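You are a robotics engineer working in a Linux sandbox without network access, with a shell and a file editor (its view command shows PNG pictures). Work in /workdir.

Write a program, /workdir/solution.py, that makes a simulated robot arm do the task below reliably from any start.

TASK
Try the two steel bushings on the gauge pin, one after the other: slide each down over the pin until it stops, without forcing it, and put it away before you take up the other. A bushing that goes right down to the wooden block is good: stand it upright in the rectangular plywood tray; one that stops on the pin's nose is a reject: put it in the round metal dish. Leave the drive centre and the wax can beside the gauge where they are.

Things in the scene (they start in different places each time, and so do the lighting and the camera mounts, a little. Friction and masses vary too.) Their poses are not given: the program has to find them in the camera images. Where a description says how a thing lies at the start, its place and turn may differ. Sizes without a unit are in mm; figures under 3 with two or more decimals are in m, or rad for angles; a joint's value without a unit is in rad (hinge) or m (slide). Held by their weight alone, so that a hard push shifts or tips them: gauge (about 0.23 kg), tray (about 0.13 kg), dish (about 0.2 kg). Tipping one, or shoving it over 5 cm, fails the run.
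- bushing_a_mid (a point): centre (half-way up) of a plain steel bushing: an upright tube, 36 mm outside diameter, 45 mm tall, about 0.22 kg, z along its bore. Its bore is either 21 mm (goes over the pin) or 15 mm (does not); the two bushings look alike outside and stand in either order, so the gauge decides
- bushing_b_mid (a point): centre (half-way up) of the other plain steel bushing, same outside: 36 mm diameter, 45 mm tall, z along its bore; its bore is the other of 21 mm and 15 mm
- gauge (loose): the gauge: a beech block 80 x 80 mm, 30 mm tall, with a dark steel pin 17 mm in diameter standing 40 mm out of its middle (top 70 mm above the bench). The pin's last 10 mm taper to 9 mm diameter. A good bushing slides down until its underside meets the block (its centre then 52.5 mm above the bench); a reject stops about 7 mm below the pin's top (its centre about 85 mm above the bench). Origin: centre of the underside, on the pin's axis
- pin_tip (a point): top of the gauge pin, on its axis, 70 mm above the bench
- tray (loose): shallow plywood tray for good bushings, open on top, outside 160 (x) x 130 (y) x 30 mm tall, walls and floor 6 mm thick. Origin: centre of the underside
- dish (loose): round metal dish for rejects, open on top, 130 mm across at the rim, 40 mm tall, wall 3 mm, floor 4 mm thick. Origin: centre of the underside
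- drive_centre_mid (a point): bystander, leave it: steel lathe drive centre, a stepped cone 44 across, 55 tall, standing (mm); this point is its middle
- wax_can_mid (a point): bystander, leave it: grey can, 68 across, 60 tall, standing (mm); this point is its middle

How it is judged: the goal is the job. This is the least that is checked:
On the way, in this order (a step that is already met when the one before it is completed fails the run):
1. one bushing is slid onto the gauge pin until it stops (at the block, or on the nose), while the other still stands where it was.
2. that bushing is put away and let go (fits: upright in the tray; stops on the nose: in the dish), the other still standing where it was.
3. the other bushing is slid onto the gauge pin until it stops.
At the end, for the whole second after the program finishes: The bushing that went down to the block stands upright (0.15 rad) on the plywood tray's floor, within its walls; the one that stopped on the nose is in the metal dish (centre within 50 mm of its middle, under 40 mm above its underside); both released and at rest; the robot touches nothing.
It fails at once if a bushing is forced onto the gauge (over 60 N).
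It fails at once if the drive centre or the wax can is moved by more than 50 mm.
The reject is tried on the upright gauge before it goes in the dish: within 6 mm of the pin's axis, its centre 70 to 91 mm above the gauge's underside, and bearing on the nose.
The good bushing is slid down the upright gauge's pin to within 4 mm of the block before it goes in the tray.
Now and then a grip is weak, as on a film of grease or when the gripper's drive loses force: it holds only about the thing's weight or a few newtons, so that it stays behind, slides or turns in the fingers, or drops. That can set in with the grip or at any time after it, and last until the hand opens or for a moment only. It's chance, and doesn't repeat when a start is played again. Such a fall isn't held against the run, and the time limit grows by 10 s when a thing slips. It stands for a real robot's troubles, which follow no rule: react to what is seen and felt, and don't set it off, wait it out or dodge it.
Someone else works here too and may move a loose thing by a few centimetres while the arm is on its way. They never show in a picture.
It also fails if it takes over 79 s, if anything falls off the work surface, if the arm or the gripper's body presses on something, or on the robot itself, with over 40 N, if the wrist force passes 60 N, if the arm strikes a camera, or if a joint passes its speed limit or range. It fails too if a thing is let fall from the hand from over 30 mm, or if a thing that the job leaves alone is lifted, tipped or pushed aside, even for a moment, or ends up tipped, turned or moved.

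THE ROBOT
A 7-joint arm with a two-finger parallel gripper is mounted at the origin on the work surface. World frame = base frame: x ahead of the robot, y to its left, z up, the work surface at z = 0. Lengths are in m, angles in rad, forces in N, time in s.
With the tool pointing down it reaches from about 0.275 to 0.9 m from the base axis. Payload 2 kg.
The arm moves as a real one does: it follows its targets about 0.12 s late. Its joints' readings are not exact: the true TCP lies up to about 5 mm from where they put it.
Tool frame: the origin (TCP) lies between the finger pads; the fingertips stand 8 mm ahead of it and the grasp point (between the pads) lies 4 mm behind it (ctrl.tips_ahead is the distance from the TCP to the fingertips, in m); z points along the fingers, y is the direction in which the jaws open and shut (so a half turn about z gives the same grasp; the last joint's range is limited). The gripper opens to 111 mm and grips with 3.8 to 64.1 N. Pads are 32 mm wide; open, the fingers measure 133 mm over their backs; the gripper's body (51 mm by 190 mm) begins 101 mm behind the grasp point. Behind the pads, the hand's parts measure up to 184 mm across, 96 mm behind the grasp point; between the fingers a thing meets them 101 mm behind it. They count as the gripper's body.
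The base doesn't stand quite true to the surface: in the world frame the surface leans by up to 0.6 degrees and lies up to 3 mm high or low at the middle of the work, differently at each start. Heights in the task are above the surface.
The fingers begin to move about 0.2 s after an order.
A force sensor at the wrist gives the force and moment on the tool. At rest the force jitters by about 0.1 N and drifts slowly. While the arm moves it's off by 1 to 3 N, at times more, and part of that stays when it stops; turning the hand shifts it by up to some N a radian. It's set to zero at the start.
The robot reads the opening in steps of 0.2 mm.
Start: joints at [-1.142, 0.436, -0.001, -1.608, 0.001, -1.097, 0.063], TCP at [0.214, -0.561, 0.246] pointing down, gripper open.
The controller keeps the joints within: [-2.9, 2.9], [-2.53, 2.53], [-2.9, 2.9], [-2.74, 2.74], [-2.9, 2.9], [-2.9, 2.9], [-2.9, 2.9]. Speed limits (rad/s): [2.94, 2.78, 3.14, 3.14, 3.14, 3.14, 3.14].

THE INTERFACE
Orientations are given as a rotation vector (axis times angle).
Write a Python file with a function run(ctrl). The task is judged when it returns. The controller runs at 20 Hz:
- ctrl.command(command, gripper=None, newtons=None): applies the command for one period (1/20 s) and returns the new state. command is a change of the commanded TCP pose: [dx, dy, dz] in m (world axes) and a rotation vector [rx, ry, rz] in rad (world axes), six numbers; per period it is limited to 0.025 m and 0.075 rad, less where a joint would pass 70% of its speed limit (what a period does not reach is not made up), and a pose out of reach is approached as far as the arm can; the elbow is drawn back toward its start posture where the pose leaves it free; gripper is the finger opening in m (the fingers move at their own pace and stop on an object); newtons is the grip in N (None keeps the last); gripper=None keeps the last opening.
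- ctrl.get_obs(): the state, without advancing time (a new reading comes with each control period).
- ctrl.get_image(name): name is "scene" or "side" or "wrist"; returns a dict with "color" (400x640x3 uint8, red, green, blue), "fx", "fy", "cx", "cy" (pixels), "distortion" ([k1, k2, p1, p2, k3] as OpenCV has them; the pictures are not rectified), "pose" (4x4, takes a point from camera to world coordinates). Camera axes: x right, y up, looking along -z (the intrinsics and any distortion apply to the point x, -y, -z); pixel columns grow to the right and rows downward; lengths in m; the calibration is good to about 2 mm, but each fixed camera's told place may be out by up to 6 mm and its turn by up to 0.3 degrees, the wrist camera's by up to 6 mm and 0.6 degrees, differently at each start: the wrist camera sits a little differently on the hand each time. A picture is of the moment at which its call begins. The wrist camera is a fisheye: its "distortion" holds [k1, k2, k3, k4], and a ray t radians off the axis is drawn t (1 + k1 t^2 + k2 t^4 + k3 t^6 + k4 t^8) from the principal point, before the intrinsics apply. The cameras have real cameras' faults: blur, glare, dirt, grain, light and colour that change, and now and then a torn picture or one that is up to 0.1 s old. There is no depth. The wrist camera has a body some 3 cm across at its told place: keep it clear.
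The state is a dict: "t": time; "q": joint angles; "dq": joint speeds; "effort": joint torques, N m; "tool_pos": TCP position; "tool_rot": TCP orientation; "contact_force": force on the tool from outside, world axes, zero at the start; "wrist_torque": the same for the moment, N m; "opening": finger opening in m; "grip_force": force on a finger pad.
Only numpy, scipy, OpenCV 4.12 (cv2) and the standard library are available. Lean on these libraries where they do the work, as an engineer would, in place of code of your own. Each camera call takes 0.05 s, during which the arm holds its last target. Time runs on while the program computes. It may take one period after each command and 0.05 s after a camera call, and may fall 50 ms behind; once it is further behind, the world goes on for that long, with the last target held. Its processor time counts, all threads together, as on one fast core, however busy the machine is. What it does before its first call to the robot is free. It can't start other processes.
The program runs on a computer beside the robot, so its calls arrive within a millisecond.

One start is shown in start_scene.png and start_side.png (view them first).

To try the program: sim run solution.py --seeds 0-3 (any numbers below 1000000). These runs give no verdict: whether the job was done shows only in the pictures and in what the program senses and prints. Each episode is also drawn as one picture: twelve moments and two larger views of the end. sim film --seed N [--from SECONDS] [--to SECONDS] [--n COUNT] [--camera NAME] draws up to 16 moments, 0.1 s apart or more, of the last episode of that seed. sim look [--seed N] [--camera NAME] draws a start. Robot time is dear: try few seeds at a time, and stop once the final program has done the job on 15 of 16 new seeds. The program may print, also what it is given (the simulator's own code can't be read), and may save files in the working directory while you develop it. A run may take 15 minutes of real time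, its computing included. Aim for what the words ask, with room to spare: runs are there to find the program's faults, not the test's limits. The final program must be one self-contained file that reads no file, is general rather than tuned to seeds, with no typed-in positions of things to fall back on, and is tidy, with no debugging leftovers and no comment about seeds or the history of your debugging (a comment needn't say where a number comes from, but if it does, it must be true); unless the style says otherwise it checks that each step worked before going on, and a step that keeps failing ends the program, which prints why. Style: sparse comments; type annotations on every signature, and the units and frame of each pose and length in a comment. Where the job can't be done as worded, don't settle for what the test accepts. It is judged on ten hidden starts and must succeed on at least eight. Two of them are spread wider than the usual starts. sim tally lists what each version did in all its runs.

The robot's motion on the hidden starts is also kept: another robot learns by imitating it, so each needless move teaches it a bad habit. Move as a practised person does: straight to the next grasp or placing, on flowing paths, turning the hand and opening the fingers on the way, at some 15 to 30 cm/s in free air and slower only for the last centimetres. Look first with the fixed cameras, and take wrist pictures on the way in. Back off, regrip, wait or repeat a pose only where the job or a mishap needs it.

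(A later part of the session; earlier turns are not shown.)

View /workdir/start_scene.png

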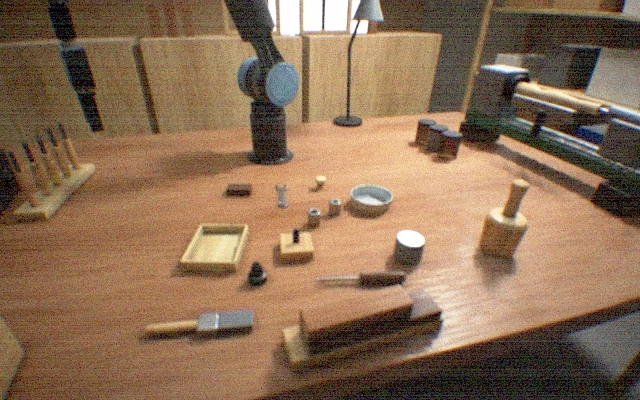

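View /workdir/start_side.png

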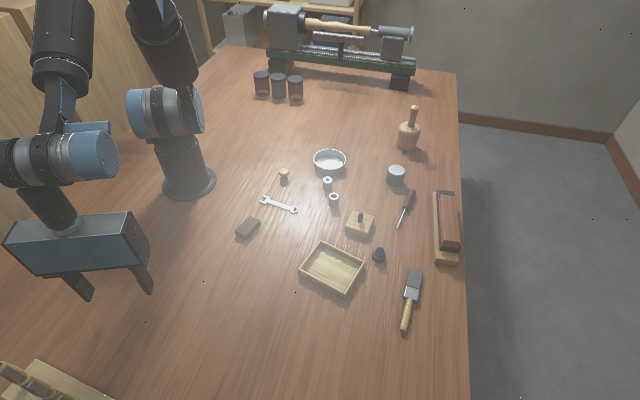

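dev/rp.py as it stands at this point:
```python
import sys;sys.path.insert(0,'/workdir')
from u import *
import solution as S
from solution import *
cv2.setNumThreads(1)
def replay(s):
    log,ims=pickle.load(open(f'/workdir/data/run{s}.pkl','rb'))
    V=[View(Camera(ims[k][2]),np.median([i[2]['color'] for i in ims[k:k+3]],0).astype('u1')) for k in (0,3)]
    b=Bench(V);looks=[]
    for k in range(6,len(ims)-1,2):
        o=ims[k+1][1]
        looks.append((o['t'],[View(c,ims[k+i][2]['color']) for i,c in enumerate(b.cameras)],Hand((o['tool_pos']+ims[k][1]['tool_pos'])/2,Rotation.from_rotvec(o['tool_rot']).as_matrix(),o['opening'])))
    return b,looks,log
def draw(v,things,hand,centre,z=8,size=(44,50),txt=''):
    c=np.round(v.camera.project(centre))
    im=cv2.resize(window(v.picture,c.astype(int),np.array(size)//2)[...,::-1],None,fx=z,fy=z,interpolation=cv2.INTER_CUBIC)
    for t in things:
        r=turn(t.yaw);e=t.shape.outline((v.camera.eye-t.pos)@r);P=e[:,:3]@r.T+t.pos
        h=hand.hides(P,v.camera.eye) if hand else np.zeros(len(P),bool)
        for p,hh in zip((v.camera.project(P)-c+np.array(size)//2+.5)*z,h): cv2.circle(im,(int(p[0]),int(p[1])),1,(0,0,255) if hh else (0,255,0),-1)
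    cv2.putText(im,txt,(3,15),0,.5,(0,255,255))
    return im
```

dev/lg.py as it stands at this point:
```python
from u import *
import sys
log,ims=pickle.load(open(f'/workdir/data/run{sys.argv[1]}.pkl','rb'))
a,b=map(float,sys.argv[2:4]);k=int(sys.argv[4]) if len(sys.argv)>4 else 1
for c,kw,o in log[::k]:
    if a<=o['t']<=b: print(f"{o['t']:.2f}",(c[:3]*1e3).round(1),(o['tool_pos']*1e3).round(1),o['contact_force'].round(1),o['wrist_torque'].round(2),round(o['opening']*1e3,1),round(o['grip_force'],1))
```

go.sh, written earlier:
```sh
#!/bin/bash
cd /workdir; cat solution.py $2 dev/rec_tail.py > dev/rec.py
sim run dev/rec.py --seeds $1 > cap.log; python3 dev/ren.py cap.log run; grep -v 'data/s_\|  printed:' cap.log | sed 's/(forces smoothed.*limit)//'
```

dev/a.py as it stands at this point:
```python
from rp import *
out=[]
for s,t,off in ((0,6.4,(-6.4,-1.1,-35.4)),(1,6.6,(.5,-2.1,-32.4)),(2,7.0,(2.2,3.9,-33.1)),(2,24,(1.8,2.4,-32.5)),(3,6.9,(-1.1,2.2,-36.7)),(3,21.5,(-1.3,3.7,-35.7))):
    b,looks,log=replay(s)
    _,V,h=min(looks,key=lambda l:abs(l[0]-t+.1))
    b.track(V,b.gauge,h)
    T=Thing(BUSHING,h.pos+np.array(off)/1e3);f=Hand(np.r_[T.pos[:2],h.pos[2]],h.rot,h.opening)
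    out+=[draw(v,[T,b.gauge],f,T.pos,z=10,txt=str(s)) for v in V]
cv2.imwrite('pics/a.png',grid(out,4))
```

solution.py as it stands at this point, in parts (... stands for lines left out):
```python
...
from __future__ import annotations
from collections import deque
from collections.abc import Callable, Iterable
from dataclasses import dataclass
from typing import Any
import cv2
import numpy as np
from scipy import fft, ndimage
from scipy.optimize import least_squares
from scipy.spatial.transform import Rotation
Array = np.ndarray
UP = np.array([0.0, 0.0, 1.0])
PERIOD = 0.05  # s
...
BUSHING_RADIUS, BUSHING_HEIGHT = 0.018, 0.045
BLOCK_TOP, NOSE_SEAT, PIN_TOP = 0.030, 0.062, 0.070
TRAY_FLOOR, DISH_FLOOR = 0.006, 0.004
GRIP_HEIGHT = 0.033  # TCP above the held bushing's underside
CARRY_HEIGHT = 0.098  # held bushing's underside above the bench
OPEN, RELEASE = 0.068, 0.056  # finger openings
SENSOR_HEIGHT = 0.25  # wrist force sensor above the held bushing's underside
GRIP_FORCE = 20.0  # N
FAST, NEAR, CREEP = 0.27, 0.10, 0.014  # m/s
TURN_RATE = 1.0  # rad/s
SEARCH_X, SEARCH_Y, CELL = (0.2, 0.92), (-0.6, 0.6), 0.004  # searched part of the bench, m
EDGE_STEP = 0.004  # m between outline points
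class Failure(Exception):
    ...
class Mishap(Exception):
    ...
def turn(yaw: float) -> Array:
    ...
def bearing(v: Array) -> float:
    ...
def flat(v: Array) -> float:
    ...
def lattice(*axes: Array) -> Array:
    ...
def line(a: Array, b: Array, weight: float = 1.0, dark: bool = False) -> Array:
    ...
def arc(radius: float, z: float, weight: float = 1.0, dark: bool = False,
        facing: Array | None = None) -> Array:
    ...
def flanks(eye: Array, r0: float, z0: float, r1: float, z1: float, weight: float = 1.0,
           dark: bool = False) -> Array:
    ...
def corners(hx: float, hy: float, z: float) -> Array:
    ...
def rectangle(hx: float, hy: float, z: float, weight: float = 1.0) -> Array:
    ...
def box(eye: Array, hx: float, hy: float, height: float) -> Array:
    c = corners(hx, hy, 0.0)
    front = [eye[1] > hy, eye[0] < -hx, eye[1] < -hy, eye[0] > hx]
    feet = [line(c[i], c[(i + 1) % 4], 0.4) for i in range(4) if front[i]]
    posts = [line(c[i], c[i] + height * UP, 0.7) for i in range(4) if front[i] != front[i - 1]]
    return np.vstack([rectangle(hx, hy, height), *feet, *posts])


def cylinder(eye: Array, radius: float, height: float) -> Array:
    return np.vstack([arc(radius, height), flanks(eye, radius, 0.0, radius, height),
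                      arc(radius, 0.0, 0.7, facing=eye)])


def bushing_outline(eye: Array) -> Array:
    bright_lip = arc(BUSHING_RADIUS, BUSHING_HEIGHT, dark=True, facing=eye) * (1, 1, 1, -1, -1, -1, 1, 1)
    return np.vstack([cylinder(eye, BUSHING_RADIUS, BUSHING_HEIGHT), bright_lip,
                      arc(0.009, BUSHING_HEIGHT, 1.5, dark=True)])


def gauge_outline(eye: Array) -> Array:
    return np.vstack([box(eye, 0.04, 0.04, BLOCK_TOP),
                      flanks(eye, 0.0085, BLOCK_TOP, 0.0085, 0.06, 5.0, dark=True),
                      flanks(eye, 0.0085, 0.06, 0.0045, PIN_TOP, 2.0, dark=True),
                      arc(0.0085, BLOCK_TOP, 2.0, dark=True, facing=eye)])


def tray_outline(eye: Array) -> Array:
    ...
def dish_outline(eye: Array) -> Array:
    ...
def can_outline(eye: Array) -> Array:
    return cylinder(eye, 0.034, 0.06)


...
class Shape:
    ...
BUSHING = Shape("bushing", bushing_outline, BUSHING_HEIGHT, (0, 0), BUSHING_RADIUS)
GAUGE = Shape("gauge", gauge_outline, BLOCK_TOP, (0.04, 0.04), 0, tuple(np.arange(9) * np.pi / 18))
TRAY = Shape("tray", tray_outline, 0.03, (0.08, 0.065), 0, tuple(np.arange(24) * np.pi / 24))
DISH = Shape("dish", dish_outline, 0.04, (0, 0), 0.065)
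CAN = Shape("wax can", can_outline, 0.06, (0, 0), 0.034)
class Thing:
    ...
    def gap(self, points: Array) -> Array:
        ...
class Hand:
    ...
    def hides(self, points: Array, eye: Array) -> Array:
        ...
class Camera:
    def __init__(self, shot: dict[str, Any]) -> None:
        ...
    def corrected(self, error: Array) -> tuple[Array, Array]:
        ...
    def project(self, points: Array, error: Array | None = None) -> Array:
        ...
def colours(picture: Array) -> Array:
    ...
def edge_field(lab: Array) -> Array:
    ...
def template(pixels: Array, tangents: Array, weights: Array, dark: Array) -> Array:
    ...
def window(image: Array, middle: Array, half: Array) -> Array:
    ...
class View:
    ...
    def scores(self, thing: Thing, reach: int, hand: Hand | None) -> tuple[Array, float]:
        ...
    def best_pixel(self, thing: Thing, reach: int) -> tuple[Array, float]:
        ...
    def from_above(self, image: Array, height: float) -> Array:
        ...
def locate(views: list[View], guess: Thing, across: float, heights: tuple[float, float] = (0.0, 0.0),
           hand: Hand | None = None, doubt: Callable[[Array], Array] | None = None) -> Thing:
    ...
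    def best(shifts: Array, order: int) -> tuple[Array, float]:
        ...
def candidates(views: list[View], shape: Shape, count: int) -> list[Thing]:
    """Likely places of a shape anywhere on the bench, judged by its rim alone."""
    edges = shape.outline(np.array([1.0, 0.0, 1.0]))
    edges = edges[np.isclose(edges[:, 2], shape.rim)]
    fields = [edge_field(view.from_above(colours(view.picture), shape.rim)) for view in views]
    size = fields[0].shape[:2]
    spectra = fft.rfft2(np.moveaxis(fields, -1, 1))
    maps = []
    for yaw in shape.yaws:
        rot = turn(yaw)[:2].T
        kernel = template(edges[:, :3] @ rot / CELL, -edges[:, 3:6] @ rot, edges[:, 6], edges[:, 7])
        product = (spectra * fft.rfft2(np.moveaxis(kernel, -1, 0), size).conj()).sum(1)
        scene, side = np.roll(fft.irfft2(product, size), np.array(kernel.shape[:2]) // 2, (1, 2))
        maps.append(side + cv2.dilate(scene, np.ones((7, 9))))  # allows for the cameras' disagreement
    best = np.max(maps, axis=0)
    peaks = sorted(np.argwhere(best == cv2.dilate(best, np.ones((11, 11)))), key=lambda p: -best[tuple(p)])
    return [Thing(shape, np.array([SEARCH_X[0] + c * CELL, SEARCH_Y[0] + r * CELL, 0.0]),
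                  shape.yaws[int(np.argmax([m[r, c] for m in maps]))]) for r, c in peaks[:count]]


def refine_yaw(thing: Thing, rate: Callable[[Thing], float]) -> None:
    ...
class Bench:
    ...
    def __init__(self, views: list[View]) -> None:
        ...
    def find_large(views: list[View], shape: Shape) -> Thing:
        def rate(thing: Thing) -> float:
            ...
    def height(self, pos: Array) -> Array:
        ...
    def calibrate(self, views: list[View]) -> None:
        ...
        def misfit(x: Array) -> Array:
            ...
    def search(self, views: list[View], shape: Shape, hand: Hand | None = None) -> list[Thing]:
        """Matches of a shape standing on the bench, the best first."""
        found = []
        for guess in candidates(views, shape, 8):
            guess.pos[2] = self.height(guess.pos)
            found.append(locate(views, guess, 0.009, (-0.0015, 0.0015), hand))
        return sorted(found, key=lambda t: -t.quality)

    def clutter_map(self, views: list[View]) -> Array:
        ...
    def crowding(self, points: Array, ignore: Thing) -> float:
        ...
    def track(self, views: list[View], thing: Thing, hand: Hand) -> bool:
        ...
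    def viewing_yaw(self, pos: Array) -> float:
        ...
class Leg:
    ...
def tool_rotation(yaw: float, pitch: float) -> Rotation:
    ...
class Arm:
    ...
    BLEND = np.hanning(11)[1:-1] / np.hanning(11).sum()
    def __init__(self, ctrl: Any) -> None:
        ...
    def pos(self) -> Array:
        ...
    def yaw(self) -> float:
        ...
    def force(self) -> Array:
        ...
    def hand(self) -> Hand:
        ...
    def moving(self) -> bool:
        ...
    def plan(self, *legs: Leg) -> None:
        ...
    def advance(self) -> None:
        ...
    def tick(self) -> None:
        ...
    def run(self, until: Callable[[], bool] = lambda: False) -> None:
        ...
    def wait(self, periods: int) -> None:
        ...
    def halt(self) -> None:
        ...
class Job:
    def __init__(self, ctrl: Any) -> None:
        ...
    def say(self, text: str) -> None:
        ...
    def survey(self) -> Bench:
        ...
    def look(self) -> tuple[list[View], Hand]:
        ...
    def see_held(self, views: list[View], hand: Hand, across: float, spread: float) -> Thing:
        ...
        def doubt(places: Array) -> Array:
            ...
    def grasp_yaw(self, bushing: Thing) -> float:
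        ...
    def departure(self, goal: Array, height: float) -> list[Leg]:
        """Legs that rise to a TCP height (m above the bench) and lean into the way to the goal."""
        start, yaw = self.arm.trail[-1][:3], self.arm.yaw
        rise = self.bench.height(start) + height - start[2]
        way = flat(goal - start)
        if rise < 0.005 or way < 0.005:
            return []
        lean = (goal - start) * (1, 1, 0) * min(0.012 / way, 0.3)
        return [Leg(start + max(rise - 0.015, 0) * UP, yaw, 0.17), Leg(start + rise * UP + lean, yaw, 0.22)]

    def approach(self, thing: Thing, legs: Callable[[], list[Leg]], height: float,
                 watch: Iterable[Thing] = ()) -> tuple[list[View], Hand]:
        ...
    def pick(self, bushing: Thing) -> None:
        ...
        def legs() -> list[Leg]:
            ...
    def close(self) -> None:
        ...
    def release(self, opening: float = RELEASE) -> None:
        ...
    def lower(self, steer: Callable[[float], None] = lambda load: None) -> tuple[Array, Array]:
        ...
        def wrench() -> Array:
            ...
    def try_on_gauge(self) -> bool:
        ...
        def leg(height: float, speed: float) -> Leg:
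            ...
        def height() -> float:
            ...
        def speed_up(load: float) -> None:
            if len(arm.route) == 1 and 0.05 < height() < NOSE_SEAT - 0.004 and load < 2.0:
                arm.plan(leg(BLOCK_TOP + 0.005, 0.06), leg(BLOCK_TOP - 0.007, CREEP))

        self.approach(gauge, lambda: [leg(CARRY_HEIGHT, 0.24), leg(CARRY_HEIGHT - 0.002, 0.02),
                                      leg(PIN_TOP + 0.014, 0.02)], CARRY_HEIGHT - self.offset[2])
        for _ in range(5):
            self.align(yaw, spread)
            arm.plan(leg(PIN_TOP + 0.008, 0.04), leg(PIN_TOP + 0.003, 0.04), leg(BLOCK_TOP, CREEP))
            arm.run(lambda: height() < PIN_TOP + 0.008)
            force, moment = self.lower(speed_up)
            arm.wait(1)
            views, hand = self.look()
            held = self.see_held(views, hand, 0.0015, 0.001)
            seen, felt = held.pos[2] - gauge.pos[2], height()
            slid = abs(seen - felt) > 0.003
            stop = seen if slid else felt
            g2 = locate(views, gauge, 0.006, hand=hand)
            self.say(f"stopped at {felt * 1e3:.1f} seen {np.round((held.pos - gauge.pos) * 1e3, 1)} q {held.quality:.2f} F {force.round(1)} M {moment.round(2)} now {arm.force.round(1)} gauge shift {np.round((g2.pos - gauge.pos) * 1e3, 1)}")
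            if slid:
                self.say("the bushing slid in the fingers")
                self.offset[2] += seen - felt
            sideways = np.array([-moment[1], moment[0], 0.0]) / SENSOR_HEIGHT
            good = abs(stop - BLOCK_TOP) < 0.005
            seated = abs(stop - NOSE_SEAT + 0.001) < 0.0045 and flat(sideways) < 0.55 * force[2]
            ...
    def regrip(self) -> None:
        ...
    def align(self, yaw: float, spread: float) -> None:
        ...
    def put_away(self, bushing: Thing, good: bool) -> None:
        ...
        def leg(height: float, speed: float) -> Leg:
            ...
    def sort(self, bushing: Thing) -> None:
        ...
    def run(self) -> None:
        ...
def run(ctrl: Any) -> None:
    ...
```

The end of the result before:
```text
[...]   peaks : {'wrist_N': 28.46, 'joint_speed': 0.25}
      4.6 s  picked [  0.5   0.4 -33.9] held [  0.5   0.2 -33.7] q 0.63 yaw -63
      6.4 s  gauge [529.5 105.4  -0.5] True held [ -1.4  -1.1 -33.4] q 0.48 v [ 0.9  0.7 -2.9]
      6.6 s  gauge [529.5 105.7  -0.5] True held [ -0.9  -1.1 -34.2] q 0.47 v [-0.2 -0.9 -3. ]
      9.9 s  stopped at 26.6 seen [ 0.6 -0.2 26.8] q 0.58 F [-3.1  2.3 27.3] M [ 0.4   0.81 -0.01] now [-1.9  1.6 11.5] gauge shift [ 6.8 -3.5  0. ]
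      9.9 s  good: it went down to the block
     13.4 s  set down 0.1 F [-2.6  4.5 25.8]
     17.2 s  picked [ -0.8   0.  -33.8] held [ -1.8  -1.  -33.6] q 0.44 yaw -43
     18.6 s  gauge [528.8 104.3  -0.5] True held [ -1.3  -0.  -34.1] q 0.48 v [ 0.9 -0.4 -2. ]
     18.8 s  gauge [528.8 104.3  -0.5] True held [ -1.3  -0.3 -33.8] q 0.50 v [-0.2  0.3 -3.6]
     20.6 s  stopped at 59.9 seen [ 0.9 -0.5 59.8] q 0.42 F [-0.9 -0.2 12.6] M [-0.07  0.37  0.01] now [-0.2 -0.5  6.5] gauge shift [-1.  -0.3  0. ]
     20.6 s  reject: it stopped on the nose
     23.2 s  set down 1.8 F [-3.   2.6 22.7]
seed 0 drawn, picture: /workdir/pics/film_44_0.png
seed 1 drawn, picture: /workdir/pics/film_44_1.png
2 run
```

```bash
cd /workdir; cat > dev/a.py <<'E'
from rp import *
out=[]
for s,t,off in ((1,6.6,(-1,-1.1,-34)),(1,9.9,(-1,-1.1,-34)),(1,18.8,(-1.3,0,-34)),(1,20.6,(-1.3,0,-34)),(0,17.2,(-6,-2.4,-33)),(0,20.1,(-6,-2.4,-33))):
    b,looks,log=replay(s)
    _,V,h=min(looks,key=lambda l:abs(l[0]-t+.1))
    g=locate(V,b.gauge,.004,(-.004,.004),h)
    T=Thing(BUSHING,h.pos+np.array(off)/1e3);f=Hand(np.r_[T.pos[:2],h.pos[2]],h.rot,h.opening)
    T2=locate(V,T,.004,(-.006,.006),f)
    print(s,t,b.gauge.pos*1e3,g.pos*1e3,(T2.pos-h.pos)*1e3,T2.quality,h.pos)
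    out+=[draw(v,[T,b.gauge],f,T.pos,z=10,txt=str(s)) for v in V]
cv2.imwrite('pics/a.png',grid(out,4))
E
python3 dev/a.py; python3 dev/lg.py 1 3.6 5; python3 dev/lg.py 1 9.2 11
```

View /workdir/pics/a.png

```text
1 6.6 [529.5008 105.6729  -0.5178] [529.5008 105.4229  -0.2678] [  0.25  -2.1  -33.25] 0.475770029823219 [0.5302 0.1042 0.1256]
1 9.9 [529.5008 105.6729  -0.5178] [534.5008 105.1729  -6.0178] [  0.    -2.35 -32.  ] 0.5770447875345776 [0.5308 0.1062 0.0599]
1 18.8 [529.5008 105.6729  -0.5178] [529.2508 103.9229   0.2322] [ -1.55   0.   -34.25] 0.49551607687953514 [0.5308 0.105  0.1261]
1 20.6 [529.5008 105.6729  -0.5178] [527.5008 104.1729  -1.0178] [ -1.3   0.5 -34. ] 0.42101871865015317 [0.5307 0.1037 0.0932]
0 17.2 [600.673   87.5373   0.9411] [600.173   87.0373   3.4411] [ -5.75  -2.65 -32.75] 0.7972006098001267 [0.6045 0.0894 0.1261]
0 20.1 [600.673   87.5373   0.9411] [600.173   87.5373   0.6911] [ -6.   -2.4 -32.5] 0.968188715646486 [0.6059 0.0907 0.0644]
3.64 [-0.  -0.  -5.5] [532.  -94.3  76.1] [ 1.1 -0.1 -0.9] [-0.   -0.03  0.  ] 68.1 0.0
3.69 [-0.  -0.  -5.2] [531.2 -94.8  68.2] [-0.3 -0.3 -1. ] [-0.01 -0.   -0.  ] 68.1 0.0
3.74 [-0. -0. -5.] [530.5 -95.   61.2] [ 0.5  0.3 -0.4] [-0.    0.01  0.  ] 68.1 0.0
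3.79 [-0.  -0.  -4.9] [530.3 -94.9  55.3] [ 0.4  0.3 -0.3] [-0.01  0.    0.01] 68.1 0.0
3.84 [-0.  -0.  -4.5] [530.5 -94.6  50.2] [-0.   0.3 -0.3] [-0.   -0.01  0.01] 68.1 0.0
3.89 [-0.  -0.  -3.9] [530.9 -94.2  45.6] [0.  0.  0.2] [-0.   -0.01 -0.  ] 68.1 0.0
3.94 [-0. -0. -3.] [531.1 -93.9  41.4] [-0.   0.  -0.9] [ 0.01 -0.02  0.01] 68.1 0.0
3.99 [-0. -0. -2.] [531.2 -93.7  37.5] [-0.4  0.3 -0.3] [ 0.01 -0.01  0.01] 68.1 0.0
4.04 [-0.  -0.  -1.1] [531.  -93.5  34.3] [ 0.   0.8 -0.4] [ 0.01 -0.    0.01] 68.1 0.0
4.09 [-0.  -0.  -0.4] [530.8 -93.4  31.9] [ 0.2  0.6 -0.8] [ 0.01 -0.01  0.  ] 68.1 0.0
4.14 [-0.  -0.  -0.1] [530.7 -93.3  30.5] [ 0.4  0.5 -0.3] [ 0.   -0.02  0.  ] 68.1 0.0
4.19 [0. 0. 0.] [530.7 -93.2  29.9] [ 0.1  0.1 -0.2] [ 0.01 -0.01  0.01] 68.1 0.0
4.24 [0. 0. 0.] [530.6 -93.2  29.9] [0.2 0.3 0. ] [ 0.01 -0.01 -0.  ] 61.7 0.0
4.29 [0. 0. 0.] [530.4 -93.2  29.9] [ 0.1  0.3 -0. ] [ 0.   -0.01  0.01] 50.1 0.0
4.34 [0. 0. 0.] [530.4 -93.2  30. ] [ 0.1  0.2 -0.1] [0. 0. 0.] 36.6 0.0
4.39 [0. 0. 0.] [530.5 -93.2  30.2] [-0.2  0.2 -2.2] [0.01 0.   0.  ] 35.2 20.0
4.49 [0.  0.  0.9] [530.9 -93.2  30.4] [ 0.1  0.3 -2.4] [ 0.01 -0.   -0.01] 35.2 20.0
4.59 [0.  0.  5.3] [531.4 -93.1  30.6] [ 0.3  0.1 -2.6] [ 0.01 -0.04 -0.01] 35.2 20.0
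4.64 [0.  0.  5.1] [530.8 -93.1  31.2] [ 0.6 -0.1 -3.1] [ 0.01 -0.04  0.  ] 35.2 20.0
4.69 [0.  0.  6.6] [529.7 -92.9  33.5] [ 0.2 -0.2 -3.9] [0.02 0.02 0.01] 35.2 20.0
4.74 [0.  0.  7.8] [529.1 -92.9  38. ] [ 0.5  0.3 -3.5] [0.02 0.02 0.01] 35.2 20.0
4.79 [0.  0.  8.3] [529.3 -93.   44.6] [-0.2  0.1 -3. ] [0.01 0.01 0.01] 35.2 20.0
4.84 [0.  0.  8.5] [530.  -93.2  52.8] [ 0.5  0.3 -2.7] [ 0.   -0.    0.01] 35.2 20.0
4.89 [0.  0.  8.5] [530.7 -93.3  61.9] [ 0.3  0.1 -2.7] [ 0.01 -0.01 -0.  ] 35.2 20.0
4.94 [-0.   0.1  8.5] [531.3 -93.3  71.1] [ 0.5  0.1 -2. ] [ 0.01 -0.01  0.01] 35.2 20.0
4.99 [-0.   0.5  8.5] [531.6 -93.3  80.2] [-0.2 -0.2 -1.6] [ 0.01 -0.01  0.  ] 35.2 20.0
9.24 [ 0.   0.  -0.7] [530.8 106.2  66. ] [-0.1  0.7 -1.9] [0.11 0.07 0.01] 35.2 20.0
9.29 [ 0.   0.  -0.7] [530.8 106.2  65.4] [-0.3  1.2 -1.9] [ 0.12  0.06 -0.01] 35.2 20.0
9.34 [ 0.   0.  -0.7] [530.8 106.2  64.7] [-0.4  0.5 -1.9] [ 0.11  0.06 -0.  ] 35.2 20.0
9.39 [ 0.   0.  -0.7] [530.8 106.2  63.9] [-0.3  0.6 -2.2] [0.1  0.05 0.  ] 35.2 20.0
9.44 [ 0.   0.  -0.7] [530.8 106.2  63.1] [-0.3  0.5 -1.9] [0.1  0.06 0.  ] 35.2 20.0
9.49 [ 0.   0.  -0.7] [530.8 106.2  62.3] [-0.1  0.7 -2.3] [0.09 0.05 0.01] 35.2 20.0
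9.54 [ 0.   0.  -0.7] [530.7 106.2  61.6] [ 0.   0.8 -2. ] [0.09 0.05 0.01] 35.2 20.0
9.59 [ 0.   0.  -0.7] [530.7 106.2  60.8] [-0.1  0.8 -1.8] [0.09 0.05 0.01] 35.2 20.0
9.64 [ 0.   0.  -0.7] [530.7 106.2  60.1] [-0.   0.5 -1.9] [0.1  0.06 0.  ] 35.2 20.0
9.69 [ 0.   0.  -0.6] [530.7 106.2  59.8] [-3.1  2.9 25.4] [ 0.5   0.86 -0.01] 35.2 20.0
9.74 [-0.  0.  2.] [530.8 106.2  59.8] [-5.   2.2 25.3] [ 0.36  1.27 -0.01] 35.2 20.0
9.84 [0. 0. 0.] [530.7 106.2  59.9] [-2.6  1.7 14.3] [ 0.28  0.65 -0.01] 35.2 20.0
9.94 [0. 0. 0.] [530.7 106.2  59.9] [-1.9  1.6 11.5] [ 0.26  0.47 -0.01] 35.2 20.0
9.99 [0.  0.  0.2] [530.7 106.2  59.9] [-1.8  1.5 10.8] [ 0.27  0.39 -0.02] 35.2 20.0
10.04 [0.  0.  0.7] [530.7 106.2  59.9] [-1.   1.4  9.9] [ 0.28  0.29 -0.  ] 35.2 20.0
10.09 [0.  0.  1.9] [530.7 106.2  60. ] [-0.6  1.5  6.7] [ 0.27  0.2  -0.  ] 35.2 20.0
10.14 [0.  0.  3.4] [530.5 106.1  60.1] [ 0.5  0.2 -2.5] [ 0.12 -0.04  0.01] 35.2 20.0
10.19 [0.  0.  5.1] [529.7 106.   61.1] [ 0.6  1.2 -2.9] [ 0.14 -0.04  0.  ] 35.2 20.0
10.24 [0.  0.  6.6] [528.9 105.8  63.6] [ 0.5  0.5 -3.2] [ 0.09 -0.09 -0.  ] 35.2 20.0
10.29 [ 0.  -0.1  7.8] [528.7 105.7  68.2] [ 1.4  0.  -3.4] [ 0.09 -0.09  0.01] 35.2 20.0
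10.34 [ 0.1 -0.5  8.3] [528.9 105.7  74.7] [ 0.8 -0.4 -3.1] [ 0.01 -0.01 -0.  ] 35.2 20.0
10.39 [ 0.2 -1.4  8.4] [529.4 105.7  82.9] [ 0.2  0.1 -2.8] [ 0.04  0.   -0.  ] 35.2 20.0
10.44 [ 0.4 -2.9  7.8] [530.  105.6  91.8] [ 0.3 -0.  -1.4] [-0.   -0.02  0.  ] 35.2 20.0
10.49 [ 0.7 -5.1  6.7] [530.7 105.1 100.9] [ 0.7  0.4 -2.2] [ 0.08 -0.    0.01] 35.2 20.0
10.54 [ 1.  -7.5  5.2] [531.3 103.4 109.3] [-0.3  0.8 -2.5] [0.14 0.02 0.  ] 35.2 20.0
10.59 [ 1.3 -9.8  3.5] [532.2  99.6 116.7] [ 0.5  1.7 -1.7] [0.19 0.03 0.01] 35.2 20.0
10.64 [  1.5 -11.6   1.9] [533.4  93.1 122.6] [-0.1  1.4 -1.6] [0.2  0.03 0.  ] 35.2 20.0
10.69 [  1.7 -12.7   0.8] [534.9  83.8 126.6] [-0.2  0.9 -1.4] [0.16 0.03 0.  ] 35.2 20.0
10.74 [  1.7 -13.2   0.2] [536.4  72.2 129. ] [ 0.1  1.3 -1.7] [0.11 0.01 0.01] 35.2 20.0
10.79 [  1.7 -13.4  -0. ] [538.   59.1 130. ] [-0.3  1.7 -1.7] [0.06 0.01 0.01] 35.2 20.0
10.84 [  1.7 -13.4  -0. ] [539.6  45.3 130.4] [-0.6  1.1 -1.4] [ 0.03 -0.    0.  ] 35.2 20.0
10.89 [  1.7 -13.4  -0. ] [541.2  31.2 130.6] [-0.1  0.5 -2.3] [ 0.   -0.01  0.01] 35.2 20.0
10.94 [  1.7 -13.4  -0. ] [542.9  17.3 130.7] [ 0.3  1.1 -1. ] [ 0.01  0.01 -0.01] 35.2 20.0
10.99 [  1.7 -13.4  -0. ] [544.6   3.6 130.6] [ 0.5 -0.4 -1.9] [-0.    0.01  0.01] 35.2 20.0
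```

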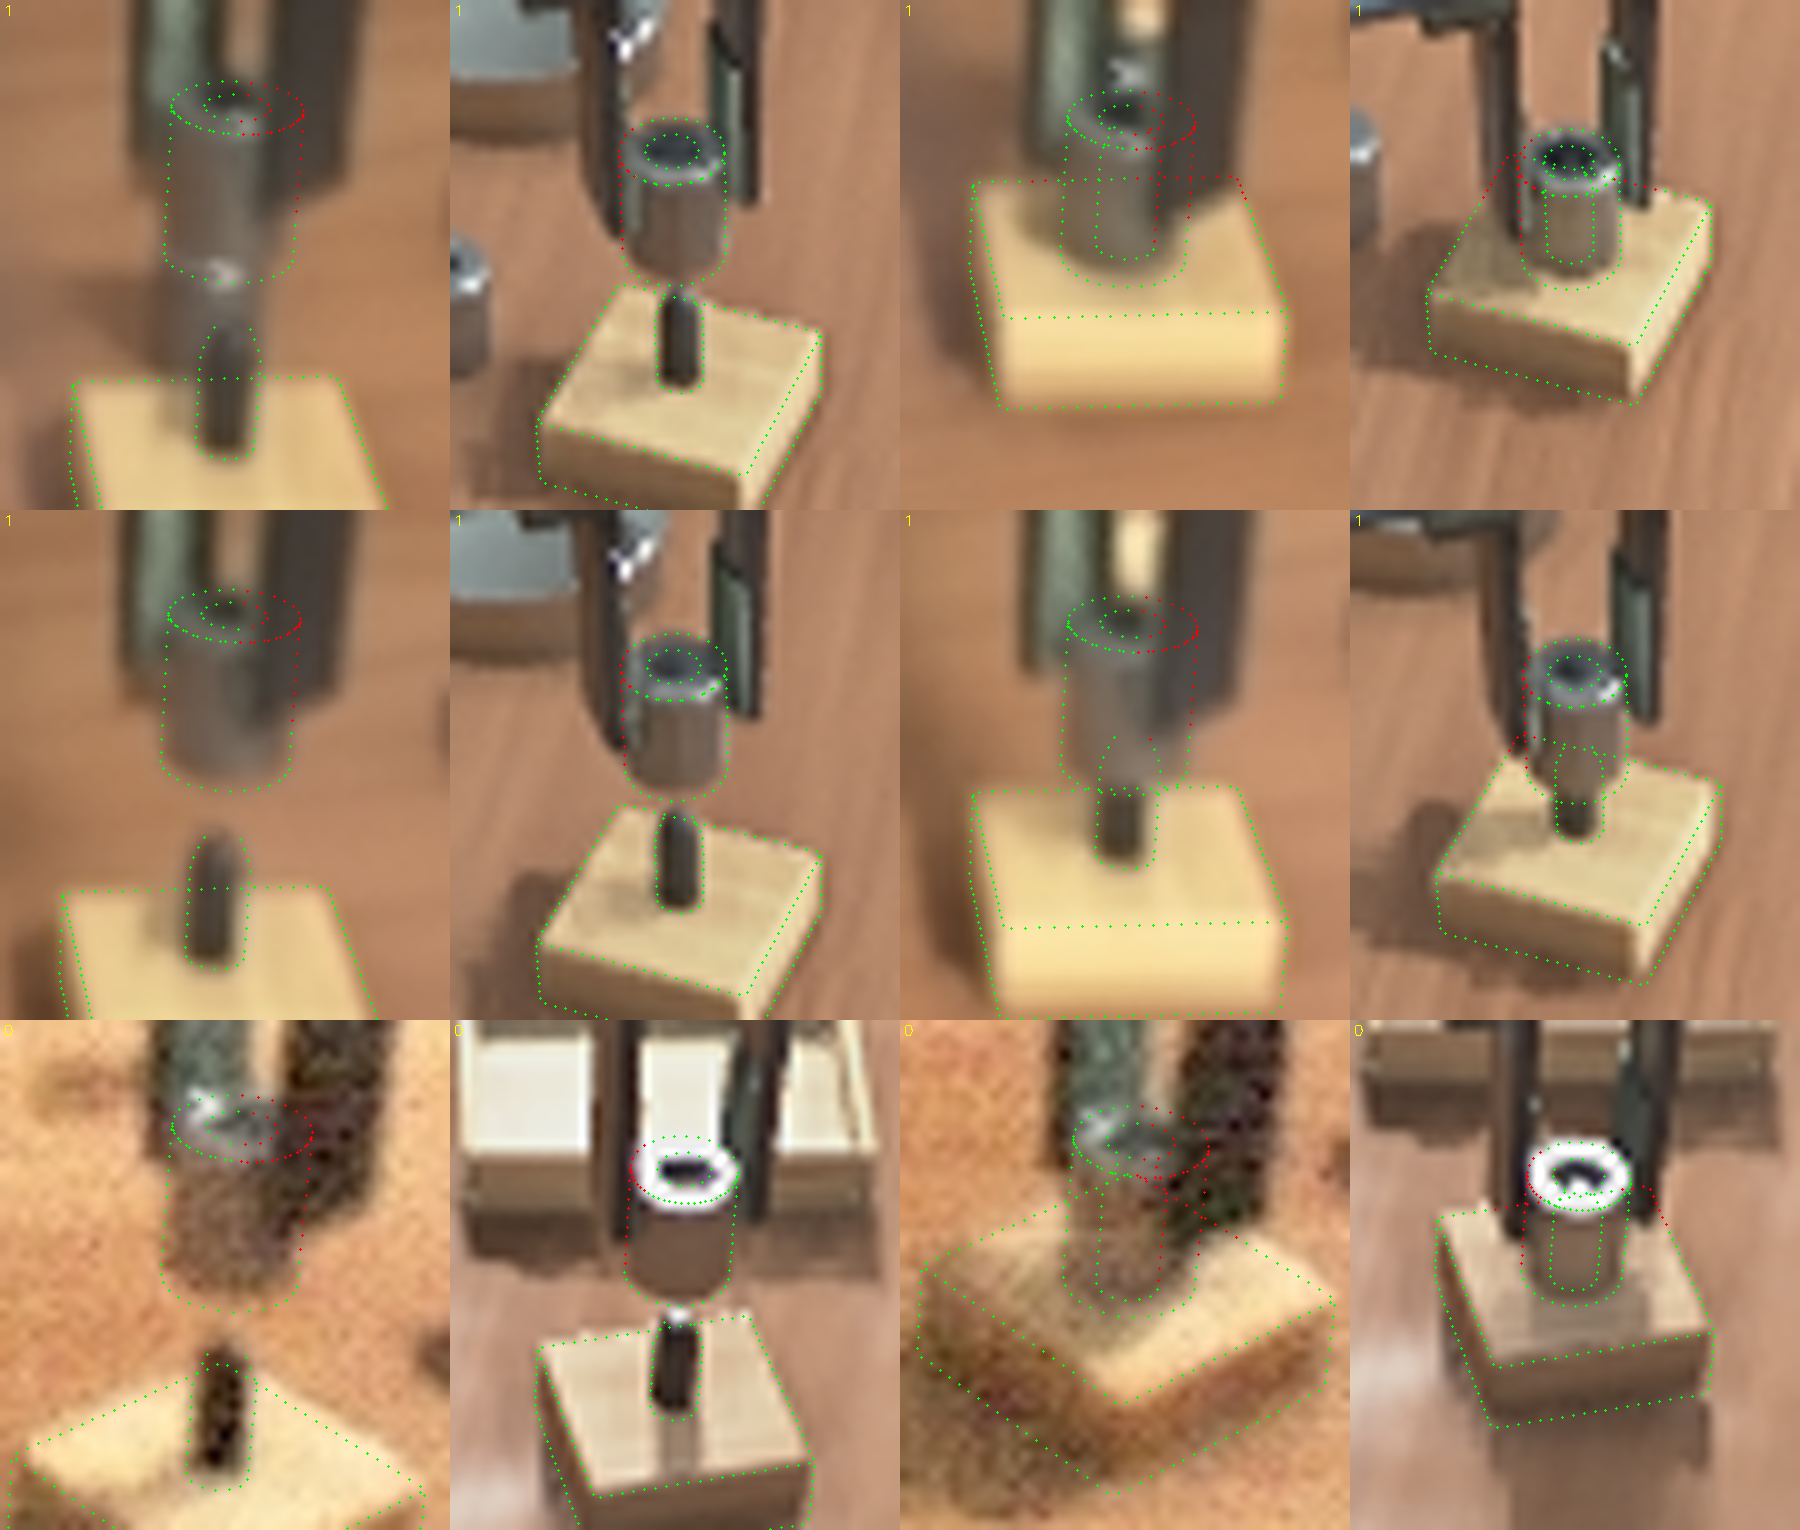

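```bash
cd /workdir; cat > dev/a.py <<'E'
from rp import *
acc={};dz=[]
for s in range(24):
    d=load(s)
    V=[View(Camera(d[n][0]),np.median([c['color'] for c in d[n]],0).astype('u1')) for n in ('scene','side')]
    b=Bench(V)
    row=[]
    for t in b.bushings+[b.gauge]:
        p=t.pos.copy();p[2]=b.height(p)
        f=locate(V,Thing(t.shape,p,t.yaw),.003,(-.0045,.0045));row.append((f.pos-p)[2]*1e3)
        for i,v in enumerate(V):
            e=v.camera.eye-t.pos;r=np.array([-e[1],e[0],0])/flat(e)
            X,Z=np.meshgrid(np.arange(-.03,.03,.00015),np.arange(.085,-.025,-.00015))
            P=p+X[...,None]*r+Z[...,None]*UP
            im=cv2.remap(v.picture,v.camera.project(P).astype('f'),None,cv2.INTER_CUBIC)
            acc.setdefault((t.shape.name,i),[]).append((im.astype('f'),e[2]/flat(e)))
    dz.append(row)
print(np.mean(dz,0),np.std(dz,0))
out=[]
for (n,i),L in acc.items():
    im=np.mean([l[0] for l in L],0).astype('u1')[...,::-1].copy();tn=np.mean([l[1] for l in L])
    e=(BUSHING if n=='bushing' else GAUGE).outline(np.array([1,0,tn]))
    for p in e: cv2.circle(im,(int((p[1]+.03)/.00015),int((.085-(p[2]-p[0]*tn))/.00015)),2,(0,255,0),-1)
    out.append(im)
cv2.imwrite('pics/a.png',grid(out,4))
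E
python3 dev/a.py
```

View /workdir/pics/a.png

```text
[-0.5417 -0.5625  0.5938] [1.5473 1.4311 0.5855]
```

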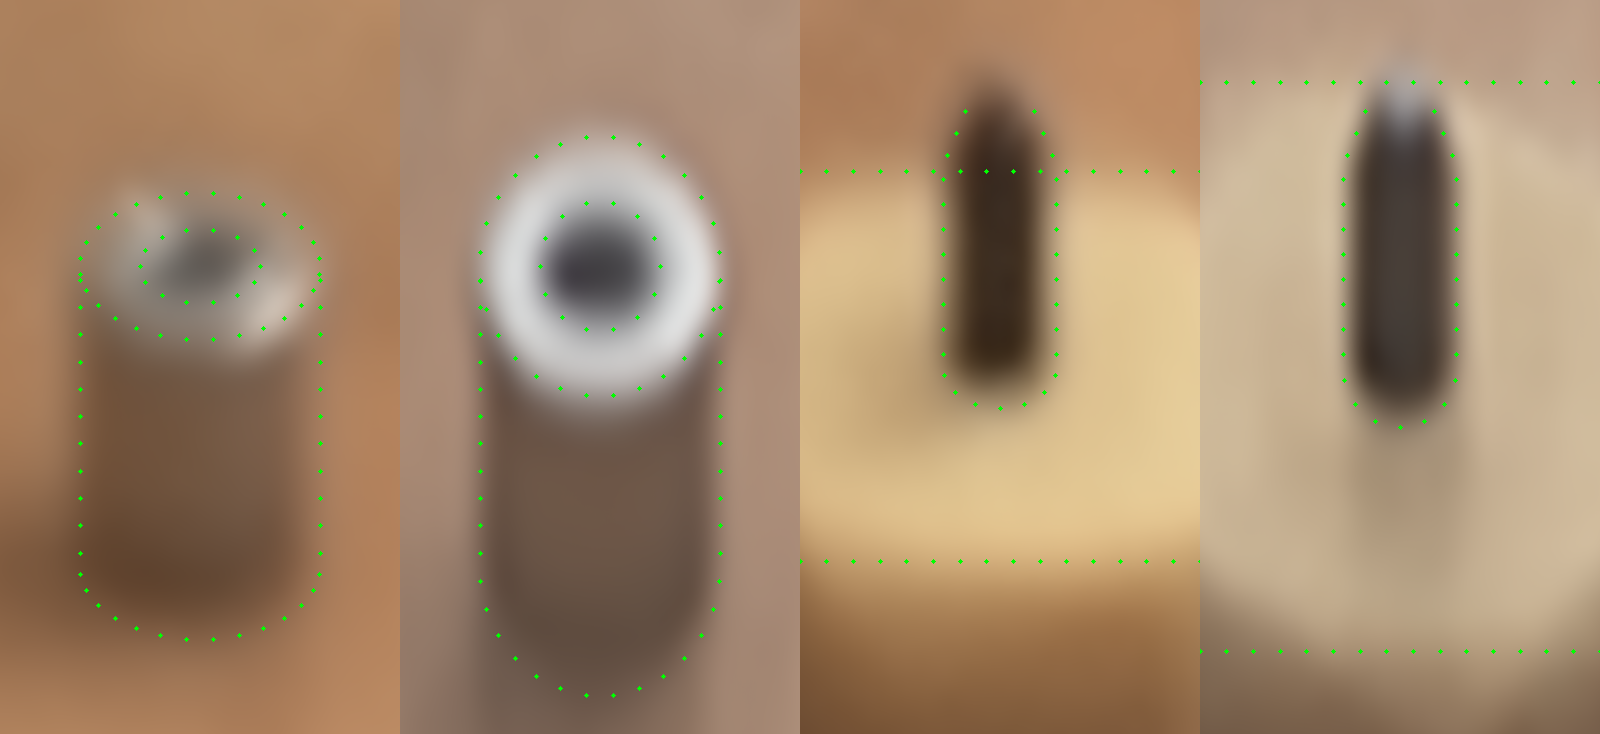

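```bash
cd /workdir; cat > dev/a.py <<'E'
from rp import *
data=[]
for s in range(24):
    d=load(s)
    V=[View(Camera(d[n][0]),np.median([c['color'] for c in d[n]],0).astype('u1')) for n in ('scene','side')]
    b=Bench(V)
    for t in b.bushings:
        p=t.pos.copy();p[2]=b.height(p);data.append((V,p))
def mk(rt,zt,zl,rf,rb,zb,ri,zi,wl=1):
    def o(eye):
        lip=arc(rt,zl,wl,dark=True,facing=eye)*(1,1,1,-1,-1,-1,1,1)
        return np.vstack([arc(rt,zt,facing=-eye),arc(rt,zl,facing=eye),lip,flanks(eye,rf,.002,rf,.043),arc(rb,zb,.7,facing=eye),arc(ri,zi,1.5,dark=True)])
    return Shape('b',o,.045,(0,0),.018)
def ev(x,full=False):
    sh=mk(*x)
    R=[locate(V,Thing(sh,p),.0015,(-.003,.003) if full else (0,0)) for V,p in data]
    if full: 
        D=np.array([r.pos-p for r,(V,p) in zip(R,data)])*1e3;print(np.array(x)*1e3,D.mean(0),D.std(0),np.mean([r.quality for r in R]),np.min([r.quality for r in R]))
    return np.mean([r.quality for r in R])
x=np.array([.018,.045,.045,.018,.018,0,.009,.045]);ev(x,1)
best=ev(x)
for it in range(3):
    for i in range(8):
        for d in (.0007,-.0007):
            y=x.copy();y[i]+=d;v=ev(y)
            if v>best: x,best=y,v;break
    ev(x,1)
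E
python3 dev/a.py
```

```text
[18. 45. 45. 18. 18.  0.  9. 45.] [-0.1094  0.224  -0.6094] [0.2597 0.4277 1.4306] 0.8892137967050076 0.6612060070037842
[18.7 45.7 44.3 18.7 17.3  0.7  8.3 45. ] [-0.1615  0.3229 -0.4219] [0.2724 0.5127 1.5294] 0.9226433833440145 0.6720660924911499
[18.  46.4 43.6 18.7 16.6  0.   7.6 45. ] [-0.1406  0.2552 -0.375 ] [0.2442 0.5039 1.4869] 0.943028616408507 0.6894597411155702
[18.  46.4 42.9 18.7 16.6  0.   6.9 45. ] [-0.1771  0.2448 -0.0833] [0.2885 0.5291 1.5175] 0.9469794631004333 0.7074099779129028
```

```bash
cd /workdir; cat > dev/ed.py <<'E'
s=open('/workdir/solution.py').read()
def rep(a,b):
    global s
    assert s.count(a)==1,(s.count(a),a)
    s=s.replace(a,b)
def between(a,b,new):
    global s
    i=s.index(a);j=s.index(b,i);s=s[:i]+new+s[j:]
def save(): open('/workdir/solution.py','w').write(s)
E
cd dev; python3 - <<'E'
from ed import *
between("def cylinder(","def gauge_outline",'''def bushing_outline(eye: Array) -> Array:
    """As it shows in pictures, with rounded edges and a bright lip."""
    lip = arc(BUSHING_RADIUS, 0.0435, facing=eye)
    return np.vstack([arc(BUSHING_RADIUS, 0.0455, facing=-eye), lip, lip * (1, 1, 1, -1, -1, -1, 1, 0) + np.eye(8)[7],
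                      flanks(eye, BUSHING_RADIUS, 0.002, BUSHING_RADIUS, 0.043), arc(0.0168, 0.0, 0.7, facing=eye),
                      arc(0.008, BUSHING_HEIGHT, 1.5, dark=True)])


''')
rep("    return cylinder(eye, 0.034, 0.06)","    return np.vstack([arc(0.034, 0.06), flanks(eye, 0.034, 0.0, 0.034, 0.06), arc(0.034, 0.0, 0.7, facing=eye)])")
rep("np.isclose(edges[:, 2], shape.rim)]","np.abs(edges[:, 2] - shape.rim) < 0.0016]")
rep("locate(views, guess, 0.009, (-0.0015, 0.0015), hand)","locate(views, guess, 0.009, hand=hand)")
rep("height() < NOSE_SEAT - 0.004","height() < NOSE_SEAT - 0.005")
rep("abs(stop - NOSE_SEAT + 0.001) < 0.0045","-0.007 < stop - NOSE_SEAT < 0.004")
rep("good = abs(stop - BLOCK_TOP) < 0.005","good = -0.007 < stop - BLOCK_TOP < 0.004")
rep("leg(BLOCK_TOP - 0.007, CREEP)","leg(BLOCK_TOP - 0.010, CREEP)")
rep("        return [Leg(start + max(rise - 0.015, 0) * UP, yaw, 0.17), Leg(start + rise * UP + lean, yaw, 0.22)]",
"        return [Leg(start + min(0.008, rise / 2) * UP, yaw, 0.07), Leg(start + max(rise - 0.015, rise / 2) * UP, yaw, 0.17),\n                Leg(start + rise * UP + lean, yaw, 0.22)]")
save()
E
cd ..; dev/go.sh 2-7 | grep -v drawn
```

```text
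seed 2: ran (25.69 s, 0.64 s of it while the program computed)
  peaks : {'wrist_N': 20.23, 'joint_speed': 0.28}; upsets: ['bushing_a was moved 19 mm at 3.4 s']
      3.8 s  something was moved at the bushing
      5.1 s  picked [  0.9   0.1 -32.5] held [  4.1   2.9 -33.2] q 0.57 yaw -49
      7.1 s  gauge [691.8   0.1  -0.3] True held [  2.1   2.7 -33. ] q 0.96 v [ 0.3 -0.1 -2.6]
      7.3 s  gauge [691.8   0.1  -0.3] True held [  2.1   3.2 -33. ] q 0.96 v [ 0.1 -0.1 -3.6]
      9.0 s  stopped at 60.8 seen [ 0.1 -0.2 60.8] q 0.86 F [-2.4 -0.9 12.2] M [-0.2   0.65 -0.  ] now [-2.7 -0.9 13.8] gauge shift [ 0.2 -0.   0. ]
      9.0 s  reject: it stopped on the nose
     11.9 s  set down 0.9 F [-5.6  1.2 28.7]
     15.0 s  picked [  2.9   0.8 -33.1] held [  2.6   0.8 -33.6] q 0.83 yaw -69
     17.1 s  gauge [691.5   0.6  -0.3] True held [  1.9   2.2 -33.6] q 1.02 v [ 0.3  0.5 -2.6]
     17.3 s  gauge [691.5   0.6  -0.3] True held [  1.9   2.5 -33.6] q 1.02 v [ 0.1 -0.1 -3.6]
     20.3 s  stopped at 30.4 seen [ 0.4  0.9 30.6] q 0.85 F [-2.7  1.7 18. ] M [0.37 0.62 0.  ] now [-3.   0.9 13.1] gauge shift [7.5 0.5 0. ]
     20.3 s  good: it went down to the block
     23.3 s  set down -0.1 F [-0.9  2.1 13.5]
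seed 3: ran (30.67 s, 0.47 s of it while the program computed)
  peaks : {'wrist_N': 24.81, 'joint_speed': 0.39}; upsets: ['bushing_a was moved 25 mm at 1.8 s']
      2.4 s  something was moved at the bushing
      4.6 s  picked [  0.1   0.4 -34.2] held [  0.9   1.9 -34.2] q 0.54 yaw -25
      6.8 s  gauge [559.9  70.5  -0.7] True held [ -0.4  -0.  -34.7] q 0.82 v [ 0.6 -0.7 -3. ]
      7.0 s  gauge [559.9  70.3  -0.7] True held [ -0.2  -0.  -34.9] q 0.81 v [-0.2 -0.  -3.7]
     10.1 s  stopped at 30.0 seen [ 0.1 -0.5 30.1] q 0.75 F [-1.5 -1.4 12.4] M [-0.28  0.26  0.  ] now [-1.7 -0.4  6.2] gauge shift [5.5 0.8 0. ]
     10.1 s  good: it went down to the block
     12.9 s  set down 0.2 F [-1.2 -1.7 11.6]
     15.6 s  picked [ -0.4   0.3 -33.7] held [  0.8   0.6 -33.7] q 0.90 yaw -75
     17.1 s  gauge [559.6  70.6  -0.7] True held [ -0.2  -3.3 -34.7] q 0.74 v [ 0.8  0.1 -2.6]
     17.3 s  gauge [559.6  70.6  -0.7] True held [ -0.7  -2.8 -34.5] q 0.76 v [ 0.1  0.4 -3.2]
     18.9 s  stopped at 63.8 seen [-1.1 -0.5 68.3] q 0.59 F [-1.9  0.5  9.8] M [ 0.04  0.68 -0.  ] now [-2.4 -0.   7.3] gauge shift [0.8 0.3 0. ]
     18.9 s  the bushing slid in the fingers
     18.9 s  the bushing did not settle on the pin
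     19.8 s  gauge [560.4  71.1  -0.7] True held [ -1.7  -3.6 -30.1] q 0.58 v [-0.2 -0.2  0.1]
     20.0 s  gauge [560.5  71.1  -0.7] True held [ -1.5  -3.6 -30.1] q 0.60 v [-0.  -0.1  0. ]
     21.3 s  stopped at 68.2 seen [-1.7 -1.  68.2] q 0.62 F [-2.   1.9 11.3] M [ 0.43  0.56 -0.  ] now [-1.2  1.4  3.9] gauge shift [ 0.2 -0.3  0. ]
     21.3 s  the bushing did not settle on the pin
     22.2 s  gauge [559.7  71.   -0.7] True held [ -1.6  -3.6 -30.1] q 0.58 v [-0.2 -0.1  0.1]
     22.4 s  gauge [559.7  71.   -0.7] True held [ -1.3  -3.3 -30.1] q 0.61 v [ 0. -0. -0.]
     23.7 s  stopped at 68.3 seen [-3.1 -3.3 68.1] q 0.64 F [-1.4  0.5 10.2] M [ 0.21  0.37 -0.01] now [0.2 1.4 3.7] gauge shift [-1.2 -2.8  0. ]
     23.7 s  the bushing did not settle on the pin
     24.6 s  gauge [557.1  68.2  -0.7] True held [ -1.5  -3.4 -30.3] q 0.65 v [-0.1 -0.1  0.1]
     24.8 s  gauge [557.   68.3  -0.7] True held [ -1.5  -3.4 -30.3] q 0.64 v [ 0. -0.  0.]
     26.1 s  stopped at 67.9 seen [-4.  -0.8 67.8] q 0.67 F [-1.9  0.1 12.8] M [ 0.13  0.5  -0.01] now [ 0.2 -0.6  4.2] gauge shift [-1.5 -0.5  0. ]
     26.1 s  the bushing did not settle on the pin
     27.1 s  gauge [554.   69.2  -0.7] True held [ -1.5  -2.9 -30.3] q 0.65 v [-0.1 -0.1  0. ]
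     27.3 s  gauge [554.1  69.1  -0.7] True held [ -1.5  -2.9 -30.3] q 0.62 v [ 0.1 -0.   0. ]
     28.6 s  stopped at 67.9 seen [-5.   1.1 67.9] q 0.59 F [-1.5  0.7 10.7] M [ 0.1   0.38 -0.  ] now [ 0.3 -0.5  4.3] gauge shift [-2.8  1.3  0. ]
     28.6 s  the bushing did not settle on the pin
    Stopped: the bushing will not go onto the pin
seed 4: ran (25.82 s, 0.42 s of it while the program computed)
  peaks : {'wrist_N': 25.09, 'joint_speed': 0.23}
      4.5 s  picked [  0.3   0.5 -33.9] held [ -3.9  -1.3 -33.9] q 0.71 yaw -65
      6.5 s  gauge [582.2 130.9   0.6] True held [ -5.3  -2.  -33.9] q 0.98 v [ 1.   0.7 -2.6]
      6.7 s  gauge [582.2 130.9   0.6] True held [ -5.3  -1.7 -34.2] q 1.01 v [ 0.  -0.8 -3.1]
      8.4 s  stopped at 61.0 seen [ 0.2 -0.2 61. ] q 0.78 F [-1.1  0.9  9.4] M [ 0.24  0.29 -0.  ] now [-0.3  1.7  8.1] gauge shift [ 0.2 -1.   0. ]
      8.4 s  reject: it stopped on the nose
     11.2 s  set down 2.1 F [-3.  -0.4 19.2]
     14.8 s  picked [ -5.2  -2.2 -33.8] held [ -5.9  -2.7 -33.8] q 0.66 yaw -65
     16.6 s  gauge [581.5 129.7   0.6] True held [ -5.2  -2.6 -33.5] q 0.91 v [ 0.5 -0.1 -2.9]
     16.8 s  gauge [581.5 129.7   0.6] True held [ -5.2  -2.1 -33.5] q 1.04 v [ 0.1  0.1 -3.3]
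     19.9 s  stopped at 30.0 seen [ 0.4 -0.2 30.2] q 0.79 F [-1.8  0.6 13.6] M [ 0.03  0.55 -0.02] now [-2.   0.6  7.3] gauge shift [ 7.5 -7.5  0. ]
     19.9 s  good: it went down to the block
     23.4 s  set down -1.0 F [-2.3  4.8 28.1]
seed 5: ran (24.71 s, 0.26 s of it while the program computed)
  peaks : {'wrist_N': 33.92, 'joint_speed': 0.35}
      4.1 s  picked [ -0.3   0.4 -33.8] held [ -3.8   1.2 -33.8] q 0.77 yaw -107
      6.1 s  gauge [596.   77.5  -0.3] True held [ -5.5   1.7 -34.5] q 0.63 v [ 0.6 -0.4 -1.8]
      6.3 s  gauge [596.   77.2  -0.3] True held [ -5.    1.7 -34.3] q 0.57 v [ 0.1  0.2 -3.1]
      9.4 s  stopped at 30.0 seen [ 0.7 -0.2 29.4] q 0.51 F [-2.4  0.9 14.1] M [0.19 0.49 0.  ] now [-0.6  0.5  8.7] gauge shift [ 7.5 -0.5  0. ]
      9.4 s  good: it went down to the block
     12.3 s  set down 0.7 F [-3.2  0.1 17.1]
     15.3 s  picked [ -4.1  -0.6 -33.9] held [ -4.9  -1.1 -33.9] q 0.51 yaw -67
     17.2 s  gauge [596.   77.3  -0.3] True held [ -3.9   0.3 -34.2] q 0.69 v [ 1.   0.1 -2.4]
     17.4 s  gauge [595.7  77.5  -0.3] True held [ -4.9   0.1 -33.9] q 0.72 v [-0.1  0.2 -3.2]
     19.2 s  stopped at 60.4 seen [ 0.6 -0.1 60.3] q 0.59 F [-1.8  0.8  9.9] M [ 0.13  0.51 -0.01] now [-1.9  0.5  7.6] gauge shift [ 0.8 -0.8  0. ]
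     19.2 s  reject: it stopped on the nose
     22.3 s  set down 0.1 F [-0.5  3.2 22.2]
seed 6: ran (26.57 s, 0.47 s of it while the program computed)
  peaks : {'wrist_N': 22.46, 'joint_speed': 0.28}
      4.3 s  picked [  0.8   0.  -33.6] held [  2.3   0.5 -33.8] q 0.88 yaw -69
      6.6 s  gauge [682.7  54.2   1.5] True held [  1.    1.1 -33.1] q 0.81 v [ 0.3  0.2 -2.6]
      6.8 s  gauge [682.7  54.2   1.5] True held [  1.    1.6 -32.8] q 0.85 v [ 0.   0.4 -3.6]
      8.7 s  stopped at 59.0 seen [ 0.6  0.2 59.8] q 0.85 F [-1.9  0.7  9.5] M [ 0.09  0.53 -0.02] now [-2.5  1.  10.5] gauge shift [ 1.  -1.3  0. ]
      8.7 s  reject: it stopped on the nose
     11.6 s  set down 5.3 F [-4.  -0.1 20.3]
     14.8 s  picked [  1.3   0.2 -33.4] held [  0.8  -0.1 -33.4] q 0.84 yaw -69
     16.9 s  gauge [683.5  53.2   1.5] True held [  2.8   1.  -32.9] q 0.66 v [ 0.4  0.1 -3. ]
     17.1 s  gauge [683.5  53.2   1.5] True held [  2.    1.  -32.4] q 0.82 v [ 0.2  0.4 -3.2]
     20.3 s  stopped at 27.6 seen [ 0.1  0.2 28.1] q 0.86 F [-2.4  2.5 17.5] M [ 0.26  0.56 -0.03] now [-2.7  1.5 11.5] gauge shift [-5.2 -7.5  0. ]
     20.3 s  good: it went down to the block
     24.2 s  set down 0.1 F [ 0.   3.5 20.5]
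seed 7: ran (25.98 s, 0.43 s of it while the program computed)
  peaks : {'wrist_N': 22.43, 'joint_speed': 0.26}
      4.0 s  picked [  0.5  -0.1 -33.2] held [ -4.   -1.8 -32.4] q 1.04 yaw -68
      6.2 s  gauge [647.8   7.2   0.7] True held [ -5.   -2.1 -32.9] q 1.12 v [ 0.6  0.6 -2.5]
      6.4 s  gauge [647.8   7.2   0.7] True held [ -5.   -1.8 -33.2] q 1.10 v [ 0.2  0.1 -3.2]
      9.5 s  stopped at 28.2 seen [ 0.2  0.4 29.6] q 0.96 F [-2.8  0.1 17.3] M [-0.05  0.3  -0.01] now [-3.1  0.7 16.3] gauge shift [ 0.5 -0.   0. ]
      9.5 s  good: it went down to the block
     12.8 s  set down 3.8 F [-2.3 -0.7 12.1]
     15.7 s  picked [ -5.   -2.2 -33.1] held [ -6.8  -3.2 -33.1] q 0.73 yaw -68
     18.1 s  gauge [647.1   7.5   0.7] True held [ -3.6  -4.  -33.1] q 0.99 v [ 0.8 -0.5 -2.6]
     18.3 s  gauge [647.2   7.5   0.7] True held [ -4.1  -3.7 -32.6] q 1.08 v [ 0.2  0.4 -2.9]
     20.2 s  stopped at 59.6 seen [-0.2  0.1 59.9] q 0.94 F [-2.7  1.9 12.2] M [ 0.38  0.66 -0.02] now [-3.6  2.4 14.5] gauge shift [ 0.2 -1.   0. ]
     20.2 s  reject: it stopped on the nose
     23.6 s  set down -0.8 F [-1.4  2.2 12.5]
6 run
```

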